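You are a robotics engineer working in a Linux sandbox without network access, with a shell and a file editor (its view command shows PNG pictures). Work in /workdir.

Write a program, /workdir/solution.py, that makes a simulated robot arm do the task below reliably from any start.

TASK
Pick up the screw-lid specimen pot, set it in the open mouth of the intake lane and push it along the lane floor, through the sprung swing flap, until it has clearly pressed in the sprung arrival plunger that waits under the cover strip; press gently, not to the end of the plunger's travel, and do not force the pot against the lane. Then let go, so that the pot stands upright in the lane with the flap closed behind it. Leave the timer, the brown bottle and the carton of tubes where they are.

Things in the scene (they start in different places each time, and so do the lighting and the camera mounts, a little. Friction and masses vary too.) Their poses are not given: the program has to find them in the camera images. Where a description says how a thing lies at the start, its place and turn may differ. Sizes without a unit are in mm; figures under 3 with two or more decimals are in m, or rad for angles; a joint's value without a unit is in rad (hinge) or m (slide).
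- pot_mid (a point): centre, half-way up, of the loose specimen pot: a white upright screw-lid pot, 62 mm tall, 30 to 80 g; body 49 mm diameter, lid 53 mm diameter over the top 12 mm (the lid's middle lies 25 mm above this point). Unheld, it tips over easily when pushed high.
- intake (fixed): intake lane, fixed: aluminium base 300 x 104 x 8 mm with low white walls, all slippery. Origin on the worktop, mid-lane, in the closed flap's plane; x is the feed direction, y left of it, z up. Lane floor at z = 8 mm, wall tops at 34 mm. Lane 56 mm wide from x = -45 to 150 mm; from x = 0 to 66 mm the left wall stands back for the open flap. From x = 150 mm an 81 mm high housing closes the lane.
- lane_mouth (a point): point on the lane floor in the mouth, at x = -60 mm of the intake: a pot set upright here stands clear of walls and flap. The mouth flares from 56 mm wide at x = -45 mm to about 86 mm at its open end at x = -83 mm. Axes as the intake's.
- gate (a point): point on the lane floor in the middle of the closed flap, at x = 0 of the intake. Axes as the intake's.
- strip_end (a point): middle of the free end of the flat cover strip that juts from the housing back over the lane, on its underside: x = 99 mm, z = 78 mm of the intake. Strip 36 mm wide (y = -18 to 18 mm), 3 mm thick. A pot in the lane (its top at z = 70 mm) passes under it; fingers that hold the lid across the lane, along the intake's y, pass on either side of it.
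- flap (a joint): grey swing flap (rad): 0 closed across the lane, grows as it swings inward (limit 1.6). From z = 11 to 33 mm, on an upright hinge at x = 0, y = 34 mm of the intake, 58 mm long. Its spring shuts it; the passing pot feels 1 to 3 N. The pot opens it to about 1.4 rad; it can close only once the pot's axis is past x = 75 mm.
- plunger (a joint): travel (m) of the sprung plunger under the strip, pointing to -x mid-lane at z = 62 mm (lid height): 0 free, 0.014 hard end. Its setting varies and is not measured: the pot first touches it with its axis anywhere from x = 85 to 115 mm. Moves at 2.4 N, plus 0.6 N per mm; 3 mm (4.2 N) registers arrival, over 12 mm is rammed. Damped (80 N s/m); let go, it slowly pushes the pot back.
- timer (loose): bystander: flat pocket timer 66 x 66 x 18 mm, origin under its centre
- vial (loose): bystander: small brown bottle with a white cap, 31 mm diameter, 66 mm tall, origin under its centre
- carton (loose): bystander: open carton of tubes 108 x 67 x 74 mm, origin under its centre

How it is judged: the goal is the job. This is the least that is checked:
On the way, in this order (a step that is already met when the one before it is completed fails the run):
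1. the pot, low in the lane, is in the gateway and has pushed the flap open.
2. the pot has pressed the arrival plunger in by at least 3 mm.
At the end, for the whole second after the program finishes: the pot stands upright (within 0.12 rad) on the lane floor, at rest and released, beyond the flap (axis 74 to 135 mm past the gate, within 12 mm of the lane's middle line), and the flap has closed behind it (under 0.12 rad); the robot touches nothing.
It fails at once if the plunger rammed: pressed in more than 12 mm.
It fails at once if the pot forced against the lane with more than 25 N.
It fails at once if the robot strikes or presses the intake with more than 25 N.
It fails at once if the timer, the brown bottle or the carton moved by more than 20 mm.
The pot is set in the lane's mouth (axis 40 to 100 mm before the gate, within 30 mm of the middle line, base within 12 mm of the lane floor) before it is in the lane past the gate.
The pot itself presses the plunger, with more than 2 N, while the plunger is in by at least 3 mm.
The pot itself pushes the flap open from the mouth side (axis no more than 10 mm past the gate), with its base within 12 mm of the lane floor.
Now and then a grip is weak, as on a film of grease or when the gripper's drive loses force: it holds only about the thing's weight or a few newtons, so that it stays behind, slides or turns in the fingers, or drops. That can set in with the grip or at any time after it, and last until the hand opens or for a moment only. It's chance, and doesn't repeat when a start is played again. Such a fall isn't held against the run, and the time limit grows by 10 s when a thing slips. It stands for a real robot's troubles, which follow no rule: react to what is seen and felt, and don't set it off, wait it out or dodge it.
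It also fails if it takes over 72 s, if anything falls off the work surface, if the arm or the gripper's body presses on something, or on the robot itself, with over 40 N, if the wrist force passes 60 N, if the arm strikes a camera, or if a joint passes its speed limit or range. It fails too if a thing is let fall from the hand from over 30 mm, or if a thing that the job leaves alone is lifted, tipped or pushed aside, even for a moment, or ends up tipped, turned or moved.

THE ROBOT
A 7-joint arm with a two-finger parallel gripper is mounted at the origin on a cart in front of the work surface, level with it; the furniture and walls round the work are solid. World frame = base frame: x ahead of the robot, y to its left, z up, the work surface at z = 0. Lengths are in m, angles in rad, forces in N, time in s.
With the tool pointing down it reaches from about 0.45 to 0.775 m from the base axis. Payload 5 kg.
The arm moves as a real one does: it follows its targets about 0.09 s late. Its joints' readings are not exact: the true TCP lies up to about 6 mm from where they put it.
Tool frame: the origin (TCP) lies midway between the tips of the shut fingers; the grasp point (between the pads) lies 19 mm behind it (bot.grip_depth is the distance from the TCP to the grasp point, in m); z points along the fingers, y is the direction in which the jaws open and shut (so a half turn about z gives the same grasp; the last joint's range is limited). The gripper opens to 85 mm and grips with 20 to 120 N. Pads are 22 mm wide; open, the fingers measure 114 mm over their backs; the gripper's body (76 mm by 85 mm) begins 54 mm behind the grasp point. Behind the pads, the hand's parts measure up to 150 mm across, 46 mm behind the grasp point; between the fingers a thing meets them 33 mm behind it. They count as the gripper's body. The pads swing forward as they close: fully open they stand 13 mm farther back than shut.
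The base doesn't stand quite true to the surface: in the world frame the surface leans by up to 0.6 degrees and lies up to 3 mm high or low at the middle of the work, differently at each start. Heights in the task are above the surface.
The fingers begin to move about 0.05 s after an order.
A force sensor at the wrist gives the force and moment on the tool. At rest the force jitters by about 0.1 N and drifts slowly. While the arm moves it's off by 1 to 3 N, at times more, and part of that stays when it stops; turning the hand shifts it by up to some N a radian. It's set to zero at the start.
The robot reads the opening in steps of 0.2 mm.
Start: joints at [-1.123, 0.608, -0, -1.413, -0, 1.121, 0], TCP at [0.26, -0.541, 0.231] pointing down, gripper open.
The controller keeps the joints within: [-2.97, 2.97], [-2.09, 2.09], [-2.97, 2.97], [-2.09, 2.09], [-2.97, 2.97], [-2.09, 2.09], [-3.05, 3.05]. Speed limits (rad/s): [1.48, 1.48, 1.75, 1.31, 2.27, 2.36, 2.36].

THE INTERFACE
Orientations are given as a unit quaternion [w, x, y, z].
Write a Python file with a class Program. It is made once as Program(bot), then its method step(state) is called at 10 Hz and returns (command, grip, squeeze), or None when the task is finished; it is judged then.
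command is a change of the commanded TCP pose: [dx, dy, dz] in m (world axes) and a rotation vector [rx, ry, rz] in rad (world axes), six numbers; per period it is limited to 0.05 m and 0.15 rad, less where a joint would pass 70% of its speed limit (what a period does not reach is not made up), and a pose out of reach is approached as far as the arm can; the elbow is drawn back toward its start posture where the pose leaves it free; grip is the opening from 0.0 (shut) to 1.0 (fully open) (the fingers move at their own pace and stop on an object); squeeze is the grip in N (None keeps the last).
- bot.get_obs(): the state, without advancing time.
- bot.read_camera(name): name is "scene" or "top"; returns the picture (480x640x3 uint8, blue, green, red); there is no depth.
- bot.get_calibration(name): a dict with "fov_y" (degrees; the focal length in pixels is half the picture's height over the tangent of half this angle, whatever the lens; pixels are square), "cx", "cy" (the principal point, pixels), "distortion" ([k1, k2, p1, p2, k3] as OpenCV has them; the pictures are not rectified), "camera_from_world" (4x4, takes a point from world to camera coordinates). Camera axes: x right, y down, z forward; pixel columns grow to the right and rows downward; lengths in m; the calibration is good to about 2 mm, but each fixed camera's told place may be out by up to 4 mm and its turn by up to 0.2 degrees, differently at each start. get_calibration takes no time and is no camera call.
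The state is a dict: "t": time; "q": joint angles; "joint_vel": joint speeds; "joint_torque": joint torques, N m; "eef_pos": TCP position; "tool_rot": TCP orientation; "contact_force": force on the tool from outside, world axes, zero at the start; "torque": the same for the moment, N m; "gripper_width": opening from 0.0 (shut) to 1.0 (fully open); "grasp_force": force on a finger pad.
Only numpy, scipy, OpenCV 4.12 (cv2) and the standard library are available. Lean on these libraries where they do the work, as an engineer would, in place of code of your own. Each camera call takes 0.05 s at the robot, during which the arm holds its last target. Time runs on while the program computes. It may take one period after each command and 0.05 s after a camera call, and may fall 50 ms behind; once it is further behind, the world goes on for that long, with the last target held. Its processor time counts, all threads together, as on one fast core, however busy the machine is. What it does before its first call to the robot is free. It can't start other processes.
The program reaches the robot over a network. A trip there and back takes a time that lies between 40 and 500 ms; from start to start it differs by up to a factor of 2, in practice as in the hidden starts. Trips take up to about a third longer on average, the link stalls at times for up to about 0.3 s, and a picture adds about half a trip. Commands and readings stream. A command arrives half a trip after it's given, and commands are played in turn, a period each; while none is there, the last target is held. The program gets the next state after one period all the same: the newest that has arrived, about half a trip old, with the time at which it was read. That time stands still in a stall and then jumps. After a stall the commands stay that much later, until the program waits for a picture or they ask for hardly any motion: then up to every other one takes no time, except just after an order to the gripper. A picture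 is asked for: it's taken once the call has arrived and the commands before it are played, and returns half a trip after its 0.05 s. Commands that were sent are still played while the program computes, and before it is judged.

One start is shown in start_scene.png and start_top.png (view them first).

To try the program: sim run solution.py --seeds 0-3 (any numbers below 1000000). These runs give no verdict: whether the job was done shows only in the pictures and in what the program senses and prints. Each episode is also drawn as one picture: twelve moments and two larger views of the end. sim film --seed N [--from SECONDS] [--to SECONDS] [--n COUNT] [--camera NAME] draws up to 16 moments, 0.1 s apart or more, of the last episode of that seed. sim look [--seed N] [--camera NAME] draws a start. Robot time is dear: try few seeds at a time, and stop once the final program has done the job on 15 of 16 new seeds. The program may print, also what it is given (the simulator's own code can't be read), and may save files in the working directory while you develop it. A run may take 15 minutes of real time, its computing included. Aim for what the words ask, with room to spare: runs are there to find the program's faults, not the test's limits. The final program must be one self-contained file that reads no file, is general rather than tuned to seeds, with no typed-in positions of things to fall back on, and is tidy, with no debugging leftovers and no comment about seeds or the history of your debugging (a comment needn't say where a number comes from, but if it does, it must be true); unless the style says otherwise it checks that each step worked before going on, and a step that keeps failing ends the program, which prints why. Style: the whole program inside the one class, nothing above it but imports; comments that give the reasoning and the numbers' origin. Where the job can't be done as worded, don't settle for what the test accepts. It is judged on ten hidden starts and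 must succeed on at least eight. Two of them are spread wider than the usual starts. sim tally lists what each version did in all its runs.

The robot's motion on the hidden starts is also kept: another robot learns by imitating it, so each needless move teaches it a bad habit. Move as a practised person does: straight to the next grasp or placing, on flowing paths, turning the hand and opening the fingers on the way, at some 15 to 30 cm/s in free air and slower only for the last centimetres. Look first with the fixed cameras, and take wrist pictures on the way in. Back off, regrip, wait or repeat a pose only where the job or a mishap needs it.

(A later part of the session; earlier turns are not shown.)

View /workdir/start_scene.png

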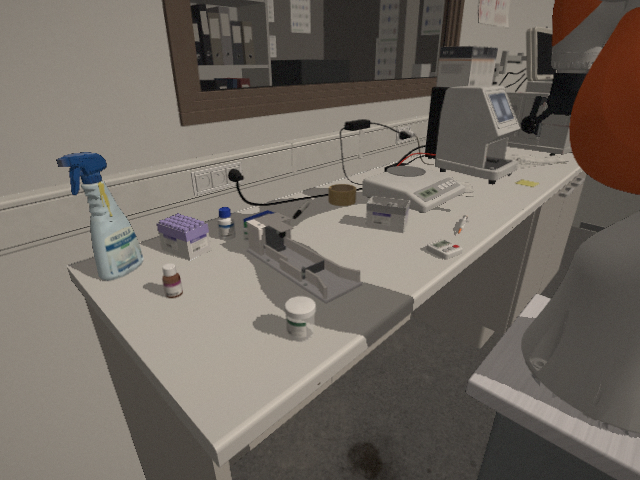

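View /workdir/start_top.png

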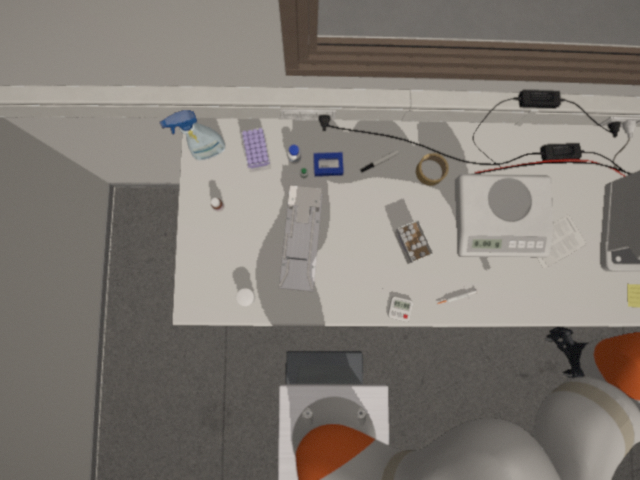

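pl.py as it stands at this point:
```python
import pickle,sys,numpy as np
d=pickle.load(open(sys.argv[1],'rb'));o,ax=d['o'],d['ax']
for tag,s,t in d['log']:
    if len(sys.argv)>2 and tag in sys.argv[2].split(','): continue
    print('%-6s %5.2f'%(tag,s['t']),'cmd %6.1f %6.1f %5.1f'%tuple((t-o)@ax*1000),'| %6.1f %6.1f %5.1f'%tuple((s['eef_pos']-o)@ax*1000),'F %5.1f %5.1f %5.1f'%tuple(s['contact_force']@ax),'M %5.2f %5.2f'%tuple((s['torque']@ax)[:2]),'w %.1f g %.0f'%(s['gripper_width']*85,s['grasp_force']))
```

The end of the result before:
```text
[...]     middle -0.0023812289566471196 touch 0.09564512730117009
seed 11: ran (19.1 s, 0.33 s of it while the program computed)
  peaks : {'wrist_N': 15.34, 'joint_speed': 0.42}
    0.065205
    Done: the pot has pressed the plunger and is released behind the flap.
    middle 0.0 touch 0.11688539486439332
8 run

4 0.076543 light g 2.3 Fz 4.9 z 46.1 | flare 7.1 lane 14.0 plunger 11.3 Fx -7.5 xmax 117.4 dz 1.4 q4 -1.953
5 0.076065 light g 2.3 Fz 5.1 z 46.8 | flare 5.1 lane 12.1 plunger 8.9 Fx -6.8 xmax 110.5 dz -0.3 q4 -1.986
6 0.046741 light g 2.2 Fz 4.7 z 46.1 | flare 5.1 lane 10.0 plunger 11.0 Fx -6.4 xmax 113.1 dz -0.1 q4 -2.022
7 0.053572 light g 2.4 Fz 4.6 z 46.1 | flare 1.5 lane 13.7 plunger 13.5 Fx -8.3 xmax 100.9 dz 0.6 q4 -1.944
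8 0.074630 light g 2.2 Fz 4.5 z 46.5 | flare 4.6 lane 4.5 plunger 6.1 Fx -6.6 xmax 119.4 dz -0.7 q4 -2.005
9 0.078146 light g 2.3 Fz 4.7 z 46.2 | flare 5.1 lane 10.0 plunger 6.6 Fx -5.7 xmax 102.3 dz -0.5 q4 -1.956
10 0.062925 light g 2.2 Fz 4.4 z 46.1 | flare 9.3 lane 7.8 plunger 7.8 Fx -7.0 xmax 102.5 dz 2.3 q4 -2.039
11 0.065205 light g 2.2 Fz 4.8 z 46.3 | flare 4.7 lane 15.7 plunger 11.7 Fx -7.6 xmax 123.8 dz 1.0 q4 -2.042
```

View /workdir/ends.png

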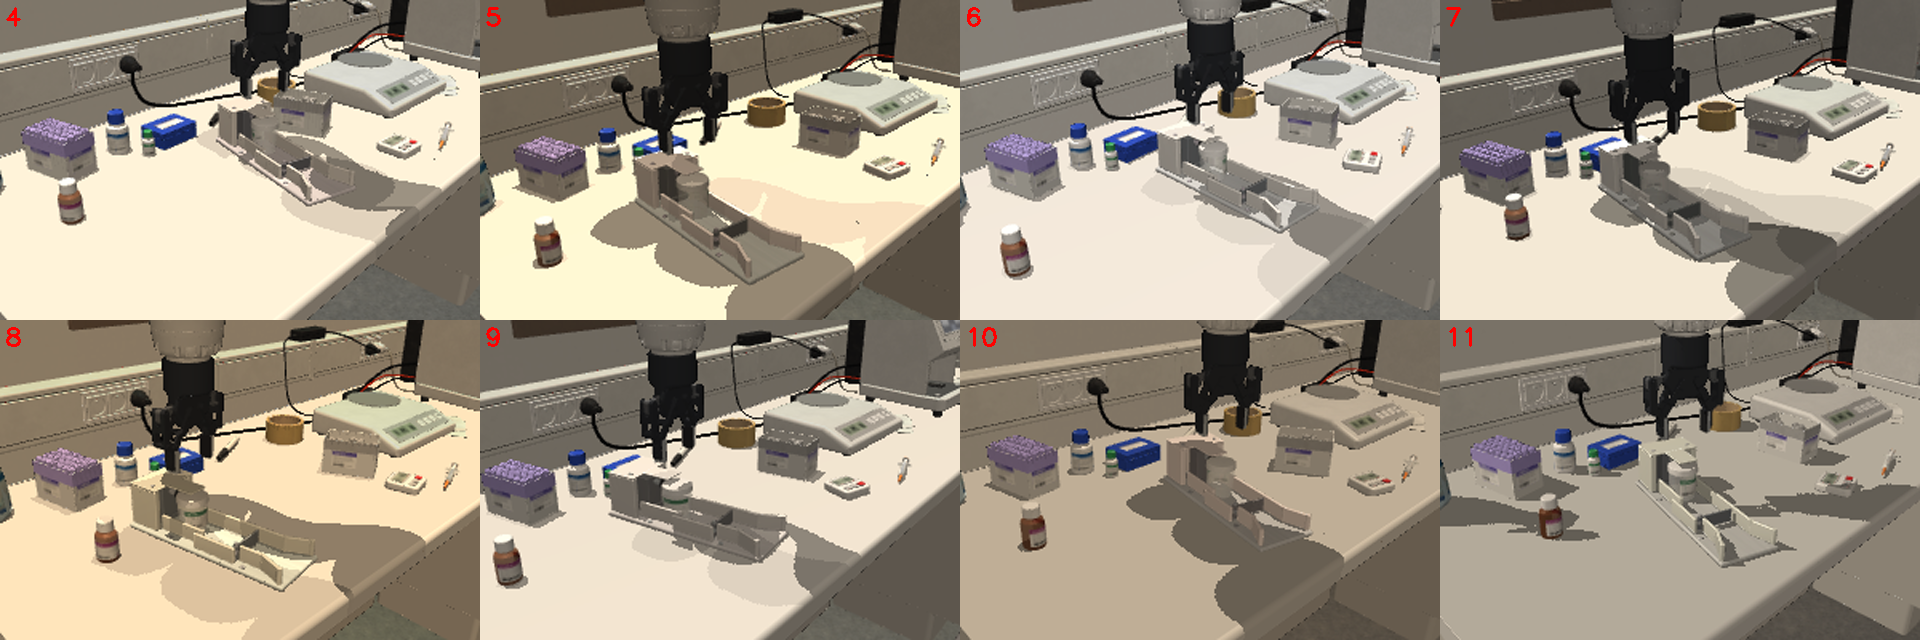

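```bash
cd /workdir; python3 pl.py data/e0.076543.pkl reach_ | awk '$2>5.3 && $2<13.2' ; echo; python3 pl.py data/e0.062925.pkl reach_ | awk '$2>6.3 && $2<12'; echo; python3 pl.py data/e0.065205.pkl reach_ | awk '$2>9.5 && $2<13.5'
```

```text
grasp   5.39 cmd -145.3  409.5  41.0 | -145.4  409.4  44.8 F  -0.1  -0.0  -0.9 M  0.01 -0.02 w 85.1 g 0
grasp   5.49 cmd -145.3  409.5  41.0 | -145.4  409.4  41.5 F   1.0   0.3  -0.7 M  0.02 -0.01 w 83.7 g 0
grasp   5.59 cmd -145.3  409.5  41.0 | -145.3  409.4  40.9 F   0.9   0.3   0.1 M  0.01 -0.01 w 70.6 g 0
grasp   5.69 cmd -145.3  409.5  41.0 | -145.3  409.4  40.9 F   0.7   0.1  -0.2 M -0.01 -0.03 w 56.3 g 0
carry   5.78 cmd -145.2  409.1  43.4 | -145.2  409.5  41.1 F   0.1  -0.5   4.2 M -0.18  0.09 w 51.6 g 20
carry   5.89 cmd -144.4  404.7  49.4 | -145.2  409.5  41.1 F  -0.0  -0.7   3.8 M -0.19  0.10 w 51.6 g 20
carry   5.98 cmd -142.0  392.4  56.4 | -145.2  409.5  41.0 F   0.7   0.2  -0.5 M  0.00 -0.01 w 51.8 g 12
recove  6.08 cmd -142.0  392.4  56.4 | -145.3  409.4  41.1 F   0.6   0.3  -1.1 M  0.02 -0.01 w 52.0 g 4
recove  6.19 cmd -142.0  392.4  56.4 | -145.2  408.6  43.5 F  -0.0   1.1  -1.3 M  0.08 -0.01 w 52.0 g 4
recove  6.29 cmd -142.0  392.4  56.4 | -144.4  404.3  48.9 F  -0.3   2.2  -0.5 M  0.17  0.02 w 52.0 g 4
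recove  6.39 cmd -142.0  392.4  56.4 | -142.4  394.9  55.0 F   1.5  -2.8   1.6 M -0.14 -0.05 w 53.5 g 0
recove  6.48 cmd -142.0  392.4  53.9 | -141.9  392.6  56.4 F   0.3  -0.0  -0.1 M  0.01 -0.01 w 66.3 g 0
recove  6.59 cmd -142.0  392.4  46.4 | -142.0  392.4  56.4 F   0.3   0.4   0.0 M -0.01 -0.01 w 72.0 g 0
recove  6.69 cmd -142.0  392.4  43.0 | -142.0  392.4  56.4 F   0.7   0.4  -0.0 M  0.01 -0.02 w 72.0 g 0
grasp   6.78 cmd -142.0  392.4  43.0 | -142.0  392.4  56.3 F   0.4   0.3   0.6 M -0.00 -0.02 w 72.0 g 0
grasp   6.88 cmd -142.0  392.4  43.0 | -142.0  392.4  54.0 F   1.0   0.4   1.2 M  0.00 -0.04 w 72.0 g 0
grasp   6.98 cmd -142.0  392.4  43.0 | -142.0  392.4  48.1 F   1.5   0.2  -0.8 M  0.01 -0.03 w 72.0 g 0
grasp   7.08 cmd -142.0  392.4  43.0 | -142.1  392.3  43.9 F   0.8   0.1  -1.2 M  0.00 -0.02 w 71.4 g 0
grasp   7.19 cmd -142.0  392.4  43.0 | -142.1  392.3  43.0 F   0.4  -0.4   1.0 M  0.16  0.00 w 56.7 g 1
carry   7.28 cmd -142.0  392.0  45.5 | -142.0  392.4  43.1 F   0.2  -0.9   4.9 M -0.24  0.15 w 51.6 g 20
carry   7.39 cmd -141.2  387.8  51.5 | -142.0  392.4  43.1 F   0.2  -1.0   4.9 M -0.20  0.13 w 51.6 g 20
carry   7.49 cmd -138.9  375.5  58.7 | -142.0  392.4  43.1 F   0.1  -0.8   4.8 M -0.21  0.15 w 51.6 g 20
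carry   7.58 cmd -135.1  355.4  65.2 | -142.0  392.4  43.4 F   0.9   0.7  -1.2 M  0.05 -0.03 w 50.8 g 42
carry   7.69 cmd -130.7  332.3  70.3 | -142.0  391.5  45.6 F   0.7   1.1  -1.4 M  0.04 -0.01 w 50.8 g 42
carry   7.79 cmd -126.3  309.0  74.2 | -141.2  387.3  51.0 F   0.9   2.4  -1.0 M  0.14  0.00 w 50.8 g 42
carry   7.89 cmd -121.9  285.7  77.3 | -139.0  375.9  57.9 F   0.7   2.9  -0.8 M  0.11  0.02 w 50.8 g 42
carry   7.99 cmd -117.5  262.2  79.9 | -135.3  357.1  64.4 F  -0.1   2.5  -0.8 M  0.08 -0.00 w 50.8 g 42
carry   8.09 cmd -113.1  238.7  82.2 | -130.9  334.7  69.7 F   0.4  -0.7  -1.4 M  0.02 -0.02 w 50.8 g 42
carry   8.19 cmd -108.6  215.2  84.3 | -126.5  311.4  73.7 F   0.8  -0.7  -0.7 M  0.02 -0.02 w 50.8 g 42
carry   8.29 cmd -104.1  191.8  86.4 | -122.1  288.0  77.0 F   0.6   0.5  -0.2 M  0.01 -0.03 w 50.8 g 42
carry   8.38 cmd  -99.5  168.3  88.4 | -118.1  266.6  79.4 F  -0.5  -0.1  -0.9 M  0.00 -0.03 w 50.8 g 42
carry   8.49 cmd  -94.8  144.8  90.3 | -113.3  241.1  82.0 F  -0.5   0.9  -0.7 M  0.02 -0.02 w 50.8 g 42
carry   8.58 cmd  -89.9  121.4  92.1 | -109.2  219.6  83.9 F  -0.1  -0.8  -1.2 M -0.00  0.00 w 50.8 g 42
carry   8.68 cmd  -84.9   98.0  93.7 | -104.7  196.1  86.0 F   0.7   0.4  -1.0 M  0.02 -0.03 w 50.8 g 42
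carry   8.79 cmd  -79.4   74.7  94.9 |  -99.7  170.7  88.2 F   0.5   0.6  -0.6 M -0.00 -0.02 w 50.8 g 42
carry   8.89 cmd  -73.1   51.5  95.0 |  -95.0  147.2  90.1 F   0.5   1.0  -0.4 M  0.01 -0.01 w 50.8 g 42
carry   8.99 cmd  -68.9   30.0  95.0 |  -90.2  123.8  91.9 F   0.4   0.7  -1.1 M  0.01  0.01 w 50.8 g 42
carry   9.07 cmd  -68.0   10.8  94.4 |  -86.0  104.3  93.3 F   0.3  -0.1   0.1 M -0.00 -0.02 w 50.8 g 42
carry   9.19 cmd  -68.0    0.1  83.6 |  -79.6   77.1  94.6 F  -0.4   0.1  -0.4 M  0.01  0.01 w 50.8 g 42
carry   9.28 cmd  -68.0    0.0  69.7 |  -74.2   55.9  95.0 F   1.9  -0.3  -1.3 M -0.03 -0.04 w 50.8 g 42
carry   9.39 cmd  -68.0    0.0  58.6 |  -69.5   32.4  94.9 F   1.6   0.0  -0.2 M -0.02 -0.05 w 50.8 g 42
carry   9.49 cmd  -68.0    0.0  50.4 |  -68.0   13.6  93.3 F   1.1  -1.6   1.8 M -0.12 -0.04 w 50.8 g 42
carry   9.59 cmd  -68.0    0.0  46.0 |  -67.8    2.3  84.2 F   0.1  -3.0   1.0 M -0.17 -0.02 w 50.8 g 42
carry   9.69 cmd  -68.0    0.0  46.0 |  -67.9    0.1  71.4 F   0.7  -0.5  -0.8 M -0.01  0.02 w 51.8 g 11
carry   9.78 cmd  -68.0    0.0  46.0 |  -68.0   -0.0  60.9 F   0.8  -0.2  -1.1 M  0.01 -0.01 w 52.2 g 2
carry   9.88 cmd  -68.0    0.0  46.0 |  -68.1   -0.0  52.3 F  -0.0  -0.4  -1.0 M  0.02 -0.01 w 52.2 g 2
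carry   9.99 cmd  -68.0    0.0  46.0 |  -68.0    0.0  47.0 F   0.6   0.2   4.0 M  0.05 -0.02 w 52.2 g 2
push   10.09 cmd  -68.0    0.0  46.6 |  -68.0    0.0  46.1 F   0.0   0.0   4.6 M  0.00  0.09 w 52.2 g 2
push   10.18 cmd  -68.0    0.0  46.6 |  -68.0    0.0  46.1 F  -0.3   0.0   4.9 M -0.04  0.13 w 52.2 g 2
push   10.29 cmd  -68.0    0.0  46.6 |  -68.0    0.0  46.1 F  -0.7  -0.1   4.9 M -0.05  0.13 w 52.2 g 2
push   10.39 cmd  -68.0    0.0  46.6 |  -68.0   -0.0  46.1 F   0.2  -0.0   1.5 M -0.03  0.06 w 52.2 g 2
push   10.49 cmd  -68.0    0.0  46.6 |  -68.0   -0.0  46.5 F   0.6  -0.2  -0.6 M -0.00  0.00 w 51.6 g 23
push   10.58 cmd  -66.4    0.0  46.6 |  -68.0   -0.0  46.6 F   0.4   0.2  -0.5 M  0.02 -0.03 w 51.0 g 42
push   10.68 cmd  -64.8    0.0  46.6 |  -68.0   -0.0  46.6 F   0.2   0.2  -0.5 M  0.01 -0.01 w 51.0 g 42
recove 10.78 cmd  -64.8    0.0  47.1 |  -68.0   -0.0  46.6 F   0.3   0.2  -0.6 M  0.00 -0.02 w 51.8 g 15
let_go 10.89 cmd  -64.8    0.0  47.1 |  -67.9   -0.0  46.6 F  -0.2   0.2  -0.3 M  0.01  0.03 w 51.8 g 10
let_go 10.99 cmd  -64.8    0.0  47.1 |  -66.6   -0.0  46.6 F   0.3   0.7  -0.6 M  0.02 -0.01 w 51.8 g 10
let_go 11.09 cmd  -64.8    0.0  47.1 |  -65.1   -0.0  46.6 F   1.1   0.1  -0.6 M  0.01 -0.03 w 51.8 g 10
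let_go 11.18 cmd  -64.8    0.0  47.1 |  -64.8    0.0  47.0 F   0.6   0.1   0.1 M  0.00 -0.02 w 52.2 g 1
grasp  11.29 cmd  -64.8    0.0  47.1 |  -64.8    0.0  47.1 F   0.3   0.4   0.3 M -0.01 -0.01 w 67.1 g 0
grasp  11.39 cmd  -64.8    0.0  47.1 |  -64.8    0.0  47.1 F   0.2   0.3   0.1 M -0.01 -0.01 w 72.0 g 0
grasp  11.48 cmd  -64.8    0.0  47.1 |  -64.8    0.0  47.1 F   0.4   0.5   0.0 M  0.01 -0.00 w 72.0 g 0
grasp  11.59 cmd  -64.8    0.0  47.1 |  -64.8    0.0  47.1 F   0.2   0.3   0.2 M  0.01 -0.02 w 70.6 g 0
grasp  11.69 cmd  -64.8    0.0  47.1 |  -64.8   -0.0  47.1 F   0.2   0.2   0.2 M -0.01 -0.01 w 56.7 g 0
push   11.79 cmd  -64.8    0.0  47.7 |  -64.8   -0.0  47.2 F  -1.1  -0.4   7.0 M -0.11  0.27 w 51.6 g 20
push   11.89 cmd  -64.8    0.0  47.7 |  -64.8   -0.0  47.2 F  -0.8  -0.2   6.9 M -0.11  0.28 w 51.6 g 20
push   11.99 cmd  -64.8    0.0  47.7 |  -64.8   -0.0  47.2 F  -1.0  -0.3   6.9 M -0.11  0.25 w 51.6 g 20
push   12.09 cmd  -64.8    0.0  47.7 |  -64.8   -0.0  47.3 F  -0.3   0.1   2.7 M -0.06  0.13 w 51.6 g 20
push   12.19 cmd  -64.8    0.0  47.7 |  -64.8   -0.0  47.6 F   0.3   0.5  -0.6 M  0.00 -0.01 w 51.6 g 21
push   12.29 cmd  -63.2    0.0  47.7 |  -64.8   -0.0  47.7 F   0.6   0.4  -1.1 M  0.01 -0.03 w 51.0 g 42
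push   12.39 cmd  -61.6    0.0  47.7 |  -64.8   -0.0  47.7 F   0.4   0.4  -0.7 M  0.01 -0.03 w 51.0 g 42
push   12.49 cmd  -60.0    0.0  47.7 |  -64.8   -0.0  47.7 F   0.4   0.5  -0.8 M  0.01 -0.00 w 51.0 g 42
push   12.59 cmd  -59.7    0.0  47.7 |  -64.7   -0.0  47.7 F   0.1   0.6  -0.5 M  0.02  0.00 w 51.0 g 42
push   12.69 cmd  -58.4   -0.0  47.7 |  -63.4   -0.0  47.7 F   0.5   0.4  -0.4 M  0.01 -0.01 w 51.0 g 42
push   12.79 cmd  -56.8   -0.0  47.7 |  -61.8   -0.0  47.7 F   0.8   0.1  -0.4 M -0.01 -0.01 w 51.0 g 42
push   12.89 cmd  -55.3    0.0  47.7 |  -60.3   -0.0  47.7 F   0.7   0.5  -0.9 M  0.00 -0.04 w 51.0 g 42
push   12.99 cmd  -54.6    0.0  47.7 |  -59.6   -0.0  47.7 F   0.4   0.2  -0.6 M -0.00  0.02 w 51.0 g 42
push   13.09 cmd  -53.5   -0.0  47.7 |  -58.5   -0.0  47.7 F   0.2   0.1  -0.6 M  0.01 -0.01 w 51.0 g 42
push   13.19 cmd  -52.0    0.0  47.7 |  -57.0   -0.0  47.7 F   0.2   0.3  -0.5 M  0.01  0.01 w 51.0 g 42

carry   6.31 cmd  -68.0   -0.0  58.9 |  -69.8   36.5  95.0 F   1.1  -1.5  -1.9 M -0.05 -0.06 w 50.8 g 42
carry   6.41 cmd  -68.0    0.0  50.6 |  -68.1   16.9  94.2 F   0.3  -2.5   1.7 M -0.13 -0.02 w 50.8 g 42
carry   6.52 cmd  -68.0    0.0  46.0 |  -67.8    3.0  85.5 F   0.3  -3.3   0.5 M -0.19 -0.01 w 50.8 g 42
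carry   6.62 cmd  -68.0    0.0  46.0 |  -67.8    0.2  72.8 F  -0.5  -0.7  -1.1 M -0.03 -0.01 w 51.4 g 21
carry   6.71 cmd  -68.0    0.0  46.0 |  -68.0   -0.0  62.1 F   0.6  -0.6  -1.0 M  0.02 -0.04 w 52.2 g 2
carry   6.79 cmd  -68.0    0.0  46.0 |  -68.0   -0.0  54.4 F  -0.1  -0.6  -1.6 M  0.01 -0.01 w 52.2 g 2
carry   6.91 cmd  -68.0    0.0  46.0 |  -68.0   -0.0  47.6 F  -0.1  -0.5   3.2 M -0.04 -0.01 w 52.2 g 2
push    7.01 cmd  -68.0    0.0  46.6 |  -68.0    0.0  46.1 F  -0.2  -0.3   4.0 M -0.01  0.05 w 52.2 g 2
push    7.11 cmd  -68.0    0.0  46.6 |  -68.0    0.0  46.1 F  -0.9  -0.4   4.4 M -0.00  0.15 w 52.2 g 2
push    7.21 cmd  -68.0    0.0  46.6 |  -68.0    0.0  46.1 F  -0.7  -0.7   4.4 M -0.01  0.16 w 52.2 g 2
push    7.30 cmd  -68.0    0.0  46.6 |  -68.0    0.1  46.1 F  -1.0   0.1   3.2 M  0.10  0.15 w 52.2 g 2
push    7.42 cmd  -68.0    0.0  46.6 |  -68.0   -0.0  46.4 F   0.2  -0.4  -0.7 M  0.02 -0.01 w 51.8 g 13
push    7.51 cmd  -66.4   -0.0  46.6 |  -68.0   -0.0  46.6 F  -0.1  -0.4  -0.4 M  0.01 -0.01 w 51.0 g 42
push    7.61 cmd  -64.8    0.0  46.6 |  -68.0   -0.0  46.6 F  -0.3  -0.3  -0.7 M  0.00 -0.01 w 51.0 g 42
recove  7.72 cmd  -64.8    0.0  47.1 |  -68.0   -0.0  46.6 F  -0.0  -0.3  -0.6 M  0.01 -0.02 w 51.8 g 14
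let_go  7.80 cmd  -64.8    0.0  47.1 |  -68.0   -0.0  46.6 F  -0.6  -0.2  -0.6 M  0.02 -0.01 w 51.8 g 11
let_go  7.91 cmd  -64.8    0.0  47.1 |  -66.8   -0.0  46.6 F  -0.5  -0.5  -0.3 M  0.01 -0.02 w 51.8 g 11
let_go  8.02 cmd  -64.8    0.0  47.1 |  -65.2   -0.0  46.6 F   0.3  -0.6  -0.9 M -0.02 -0.04 w 51.8 g 11
let_go  8.12 cmd  -64.8    0.0  47.1 |  -64.8   -0.0  47.0 F  -0.4  -0.2   0.2 M -0.00 -0.02 w 52.2 g 1
grasp   8.22 cmd  -64.8    0.0  47.1 |  -64.8   -0.0  47.1 F  -0.5  -0.3   0.1 M -0.01 -0.02 w 65.9 g 0
grasp   8.31 cmd  -64.8    0.0  47.1 |  -64.8    0.0  47.1 F  -0.1  -0.3   0.5 M -0.00 -0.01 w 72.0 g 0
grasp   8.41 cmd  -64.8    0.0  47.1 |  -64.8    0.0  47.1 F  -0.3  -0.2  -0.0 M  0.01 -0.02 w 72.0 g 0
grasp   8.52 cmd  -64.8    0.0  47.1 |  -64.8    0.0  47.1 F  -0.0   0.1   0.1 M -0.00 -0.02 w 71.4 g 0
grasp   8.60 cmd  -64.8    0.0  47.1 |  -64.8    0.0  47.1 F  -0.2  -0.2   0.1 M -0.01 -0.01 w 60.4 g 0
push    8.71 cmd  -64.8   -0.0  47.7 |  -64.8    0.0  47.2 F  -1.5  -0.4   9.0 M -0.18  0.28 w 51.6 g 19
push    8.82 cmd  -64.8   -0.0  47.7 |  -64.8    0.0  47.2 F  -1.5  -0.7   8.7 M -0.16  0.28 w 51.6 g 19
push    8.92 cmd  -64.8   -0.0  47.7 |  -64.8    0.0  47.1 F  -0.4  -0.6   1.6 M -0.05  0.01 w 51.4 g 22
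push    9.02 cmd  -64.8   -0.0  47.7 |  -64.8   -0.0  47.1 F  -0.1  -0.4  -0.2 M -0.01 -0.01 w 52.0 g 5
push    9.11 cmd  -64.8   -0.0  47.7 |  -64.8   -0.0  47.5 F   0.0  -0.6   0.0 M  0.01  0.01 w 52.0 g 5
push    9.20 cmd  -64.8   -0.0  47.7 |  -64.8   -0.0  47.7 F  -0.0  -0.5  -0.5 M  0.02 -0.01 w 52.0 g 5
push    9.31 cmd  -64.8   -0.0  47.7 |  -64.8   -0.0  47.7 F  -0.1  -0.7  -0.4 M  0.04 -0.01 w 52.0 g 5
push    9.42 cmd  -64.8   -0.0  47.7 |  -64.8   -0.0  47.7 F  -0.0  -0.6  -0.4 M  0.00 -0.03 w 52.0 g 5
push    9.50 cmd  -64.8   -0.0  47.7 |  -64.8   -0.0  47.7 F  -0.0  -0.8  -0.3 M  0.02 -0.02 w 52.0 g 5
push    9.62 cmd  -64.8   -0.0  47.7 |  -64.8   -0.0  47.7 F   0.0  -0.7  -0.7 M -0.00 -0.02 w 52.0 g 5
push    9.72 cmd  -64.8   -0.0  47.7 |  -64.8   -0.0  47.7 F   0.0  -0.5  -0.5 M  0.00 -0.02 w 52.0 g 5
push    9.82 cmd  -64.8    0.0  47.7 |  -64.8   -0.0  47.7 F  -0.2  -0.6  -0.5 M  0.02 -0.02 w 52.0 g 5
recove  9.90 cmd  -64.8   -0.0  48.2 |  -64.8   -0.0  47.7 F   0.1  -0.6  -0.4 M  0.03 -0.02 w 52.0 g 5
let_go 10.02 cmd  -64.8   -0.0  48.2 |  -64.8   -0.0  47.7 F  -0.1  -0.8  -0.6 M  0.00 -0.03 w 52.0 g 5
let_go 10.11 cmd  -64.8   -0.0  48.2 |  -64.8   -0.0  47.7 F  -0.1  -0.8  -0.6 M  0.00 -0.01 w 52.0 g 5
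let_go 10.21 cmd  -64.8   -0.0  48.2 |  -64.8   -0.0  47.7 F  -0.1  -0.6  -0.7 M  0.01 -0.02 w 52.0 g 5
let_go 10.32 cmd  -64.8   -0.0  48.2 |  -64.8   -0.0  48.1 F  -0.2  -0.5  -0.1 M -0.02 -0.00 w 52.4 g 1
grasp  10.42 cmd  -64.8   -0.0  48.2 |  -64.8    0.0  48.2 F  -0.1  -0.2  -0.0 M  0.01 -0.02 w 66.1 g 0
grasp  10.50 cmd  -64.8   -0.0  48.2 |  -64.8   -0.0  48.2 F  -0.1  -0.2  -0.2 M  0.02 -0.02 w 72.0 g 0
grasp  10.62 cmd  -64.8   -0.0  48.2 |  -64.8    0.0  48.2 F  -0.2  -0.2  -0.3 M  0.01 -0.03 w 72.0 g 0
grasp  10.71 cmd  -64.8   -0.0  48.2 |  -64.8    0.0  48.2 F  -0.0  -0.4  -0.1 M  0.02 -0.01 w 72.0 g 0
grasp  10.81 cmd  -64.8   -0.0  48.2 |  -64.8    0.0  48.2 F   0.1  -0.2   0.0 M -0.00 -0.02 w 59.2 g 0
push   10.91 cmd  -64.8   -0.0  48.8 |  -64.8    0.0  48.3 F  -1.7  -0.8   9.1 M -0.12  0.32 w 51.6 g 19
push   11.01 cmd  -64.8   -0.0  48.8 |  -64.8    0.0  48.3 F  -1.6  -1.0   8.3 M -0.13  0.30 w 51.6 g 19
push   11.11 cmd  -64.8   -0.0  48.8 |  -64.8    0.0  48.3 F  -1.7  -0.8   8.5 M -0.11  0.30 w 51.6 g 19
push   11.21 cmd  -64.8   -0.0  48.8 |  -64.8    0.0  48.3 F  -1.4  -0.6   6.2 M -0.11  0.23 w 51.6 g 20
push   11.32 cmd  -64.8   -0.0  48.8 |  -64.8   -0.0  48.7 F  -0.2  -0.6  -0.6 M  0.00 -0.02 w 51.4 g 21
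push   11.41 cmd  -63.2   -0.0  48.8 |  -64.8   -0.0  48.8 F  -0.5  -0.4  -0.7 M  0.00 -0.02 w 50.8 g 42
push   11.52 cmd  -61.6    0.0  48.8 |  -64.8   -0.0  48.8 F  -0.2  -0.5  -0.9 M  0.02 -0.02 w 50.8 g 42
push   11.61 cmd  -60.0   -0.0  48.8 |  -64.8   -0.0  48.8 F  -0.2  -0.2  -0.8 M  0.01 -0.02 w 50.8 g 42
push   11.72 cmd  -59.7    0.0  48.8 |  -64.7   -0.0  48.8 F  -0.7  -0.4  -0.8 M  0.02  0.02 w 50.8 g 42
push   11.81 cmd  -58.6   -0.0  48.8 |  -63.6   -0.0  48.8 F  -0.4  -0.4  -0.9 M -0.00 -0.03 w 50.8 g 42
push   11.92 cmd  -57.0   -0.0  48.8 |  -61.9    0.0  48.8 F  -0.5  -0.3  -0.7 M  0.02 -0.03 w 50.8 g 42

push    9.56 cmd  -52.2   -0.0  46.6 |  -57.2   -0.0  46.6 F   0.0  -0.1  -0.6 M -0.00 -0.02 w 50.8 g 43
push    9.65 cmd  -50.9   -0.0  46.6 |  -55.9   -0.0  46.6 F   0.4   0.3  -0.1 M  0.01 -0.05 w 50.8 g 43
push    9.75 cmd  -49.4   -0.0  46.6 |  -54.4   -0.0  46.6 F  -0.4   0.5   0.1 M  0.01 -0.04 w 50.8 g 43
push    9.85 cmd  -48.0   -0.0  46.6 |  -53.0   -0.0  46.6 F  -0.2  -0.0   0.3 M -0.00 -0.03 w 50.8 g 43
push    9.95 cmd  -46.7   -0.0  46.6 |  -51.7   -0.0  46.6 F  -0.5  -0.4   0.2 M -0.00 -0.03 w 50.8 g 43
push   10.06 cmd  -45.2    0.0  46.6 |  -50.2   -0.0  46.6 F  -0.0   0.1   0.1 M  0.01 -0.02 w 50.8 g 43
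push   10.15 cmd  -43.9   -0.0  46.6 |  -48.9   -0.0  46.6 F   0.1   0.2   0.5 M  0.02 -0.03 w 50.8 g 43
push   10.26 cmd  -42.4    0.0  46.6 |  -47.4    0.0  46.6 F   0.3   0.3   0.9 M  0.01 -0.01 w 50.8 g 43
push   10.34 cmd  -38.8   -0.0  46.6 |  -46.2    0.0  46.6 F  -0.1   0.1   0.6 M  0.02  0.01 w 50.8 g 43
push   10.44 cmd  -33.2    0.0  46.6 |  -44.8    0.0  46.6 F  -0.0   0.3   1.3 M  0.00  0.01 w 50.8 g 43
push   10.55 cmd  -27.2    0.0  46.6 |  -43.3    0.0  46.6 F  -0.0   0.2   1.2 M  0.02  0.03 w 50.8 g 43
push   10.66 cmd  -21.2   -0.0  46.6 |  -40.6    0.0  46.6 F  -0.6  -0.2   2.2 M  0.02  0.08 w 50.8 g 43
push   10.75 cmd  -15.2   -0.0  46.6 |  -36.5    0.1  46.6 F  -0.8  -0.1   3.3 M  0.03  0.13 w 50.8 g 43
push   10.84 cmd   -9.2   -0.0  46.6 |  -31.3    0.0  46.7 F  -1.0   0.0   4.2 M  0.01  0.19 w 50.8 g 43
push   10.94 cmd   -3.2    0.0  46.7 |  -25.3    0.1  46.7 F  -0.8  -0.2   5.8 M  0.01  0.24 w 50.8 g 43
push   11.06 cmd    2.8    0.0  46.7 |  -18.4    0.0  46.7 F  -3.7  -0.3   9.7 M  0.03  0.77 w 50.8 g 43
push   11.16 cmd    8.8   -0.0  46.8 |  -12.5    0.0  46.7 F  -5.1   0.2  12.0 M -0.09  0.99 w 50.8 g 43
push   11.25 cmd   14.8    0.0  46.8 |   -7.1   -0.0  46.8 F  -5.5  -1.9  13.2 M -0.28  1.18 w 50.8 g 44
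push   11.34 cmd   20.8    0.0  46.9 |   -1.6   -0.1  46.8 F  -5.8  -2.1  14.5 M -0.47  1.23 w 50.8 g 44
push   11.44 cmd   26.8    0.0  47.0 |    4.4   -0.1  46.9 F  -6.1  -3.4  12.8 M -0.66  1.13 w 50.8 g 44
push   11.54 cmd   32.8   -0.0  47.0 |   10.4   -0.2  46.9 F  -4.8  -3.4  10.8 M -0.74  0.96 w 50.8 g 44
push   11.65 cmd   38.8   -0.0  47.1 |   17.0   -0.2  47.0 F  -3.1  -3.6   9.1 M -0.69  0.71 w 50.8 g 43
push   11.75 cmd   44.8   -0.0  47.1 |   23.0   -0.2  47.0 F  -2.0  -3.1   7.2 M -0.64  0.55 w 50.8 g 43
push   11.86 cmd   50.8    0.0  47.1 |   29.6   -0.2  47.1 F  -2.7  -2.4   5.9 M -0.56  0.44 w 50.8 g 43
push   11.95 cmd   56.8    0.0  47.1 |   35.1   -0.1  47.1 F  -1.7  -2.0   5.3 M -0.51  0.36 w 50.8 g 43
push   12.06 cmd   62.8   -0.0  47.2 |   41.6   -0.1  47.1 F  -1.9  -1.9   4.8 M -0.43  0.31 w 50.8 g 43
push   12.15 cmd   68.8    0.0  47.2 |   47.1   -0.1  47.2 F  -1.4  -1.8   5.0 M -0.39  0.29 w 50.8 g 43
push   12.26 cmd   73.8   -0.0  47.2 |   53.7   -0.1  47.2 F  -1.1  -2.1   4.6 M -0.32  0.24 w 50.8 g 43
push   12.36 cmd   77.2    0.0  47.2 |   59.7   -0.1  47.2 F  -1.2  -1.7   5.0 M -0.33  0.19 w 50.8 g 43
push   12.46 cmd   79.7    0.0  47.2 |   65.7   -0.1  47.3 F  -0.6  -1.1   4.5 M -0.32  0.09 w 50.8 g 43
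push   12.55 cmd   81.4    0.0  47.3 |   70.8   -0.1  47.3 F  -0.3  -2.0   4.9 M -0.32  0.03 w 50.8 g 43
push   12.65 cmd   83.0    0.0  47.3 |   75.2   -0.1  47.3 F   0.2  -1.6   3.8 M -0.33 -0.10 w 50.8 g 43
push   12.75 cmd   84.6    0.0  47.3 |   78.3   -0.1  47.3 F  -0.4  -0.5   3.5 M  0.01  0.12 w 50.8 g 43
push   12.83 cmd   86.2    0.0  47.3 |   80.0    0.0  47.3 F  -0.6  -0.1   4.3 M  0.02  0.12 w 50.8 g 43
push   12.95 cmd   87.8    0.0  47.3 |   82.0    0.0  47.4 F  -0.7   0.0   3.4 M  0.05  0.12 w 50.8 g 43
push   13.05 cmd   89.4    0.0  47.3 |   83.6    0.0  47.4 F  -0.1  -0.0   3.6 M  0.03  0.11 w 50.8 g 43
push   13.11 cmd   91.0    0.0  47.3 |   84.6    0.0  47.4 F  -0.6   0.1   3.9 M  0.06  0.10 w 50.8 g 43
push   13.25 cmd   92.6    0.0  47.4 |   86.8    0.0  47.4 F  -1.2  -0.1   3.5 M  0.03  0.12 w 50.8 g 43
push   13.35 cmd   94.2    0.0  47.4 |   87.8    0.0  47.4 F  -1.0  -0.1   3.3 M  0.05  0.13 w 50.8 g 43
push   13.45 cmd   95.8    0.0  47.4 |   89.0    0.0  47.4 F  -0.5   0.6   3.0 M  0.04  0.09 w 50.8 g 43
```

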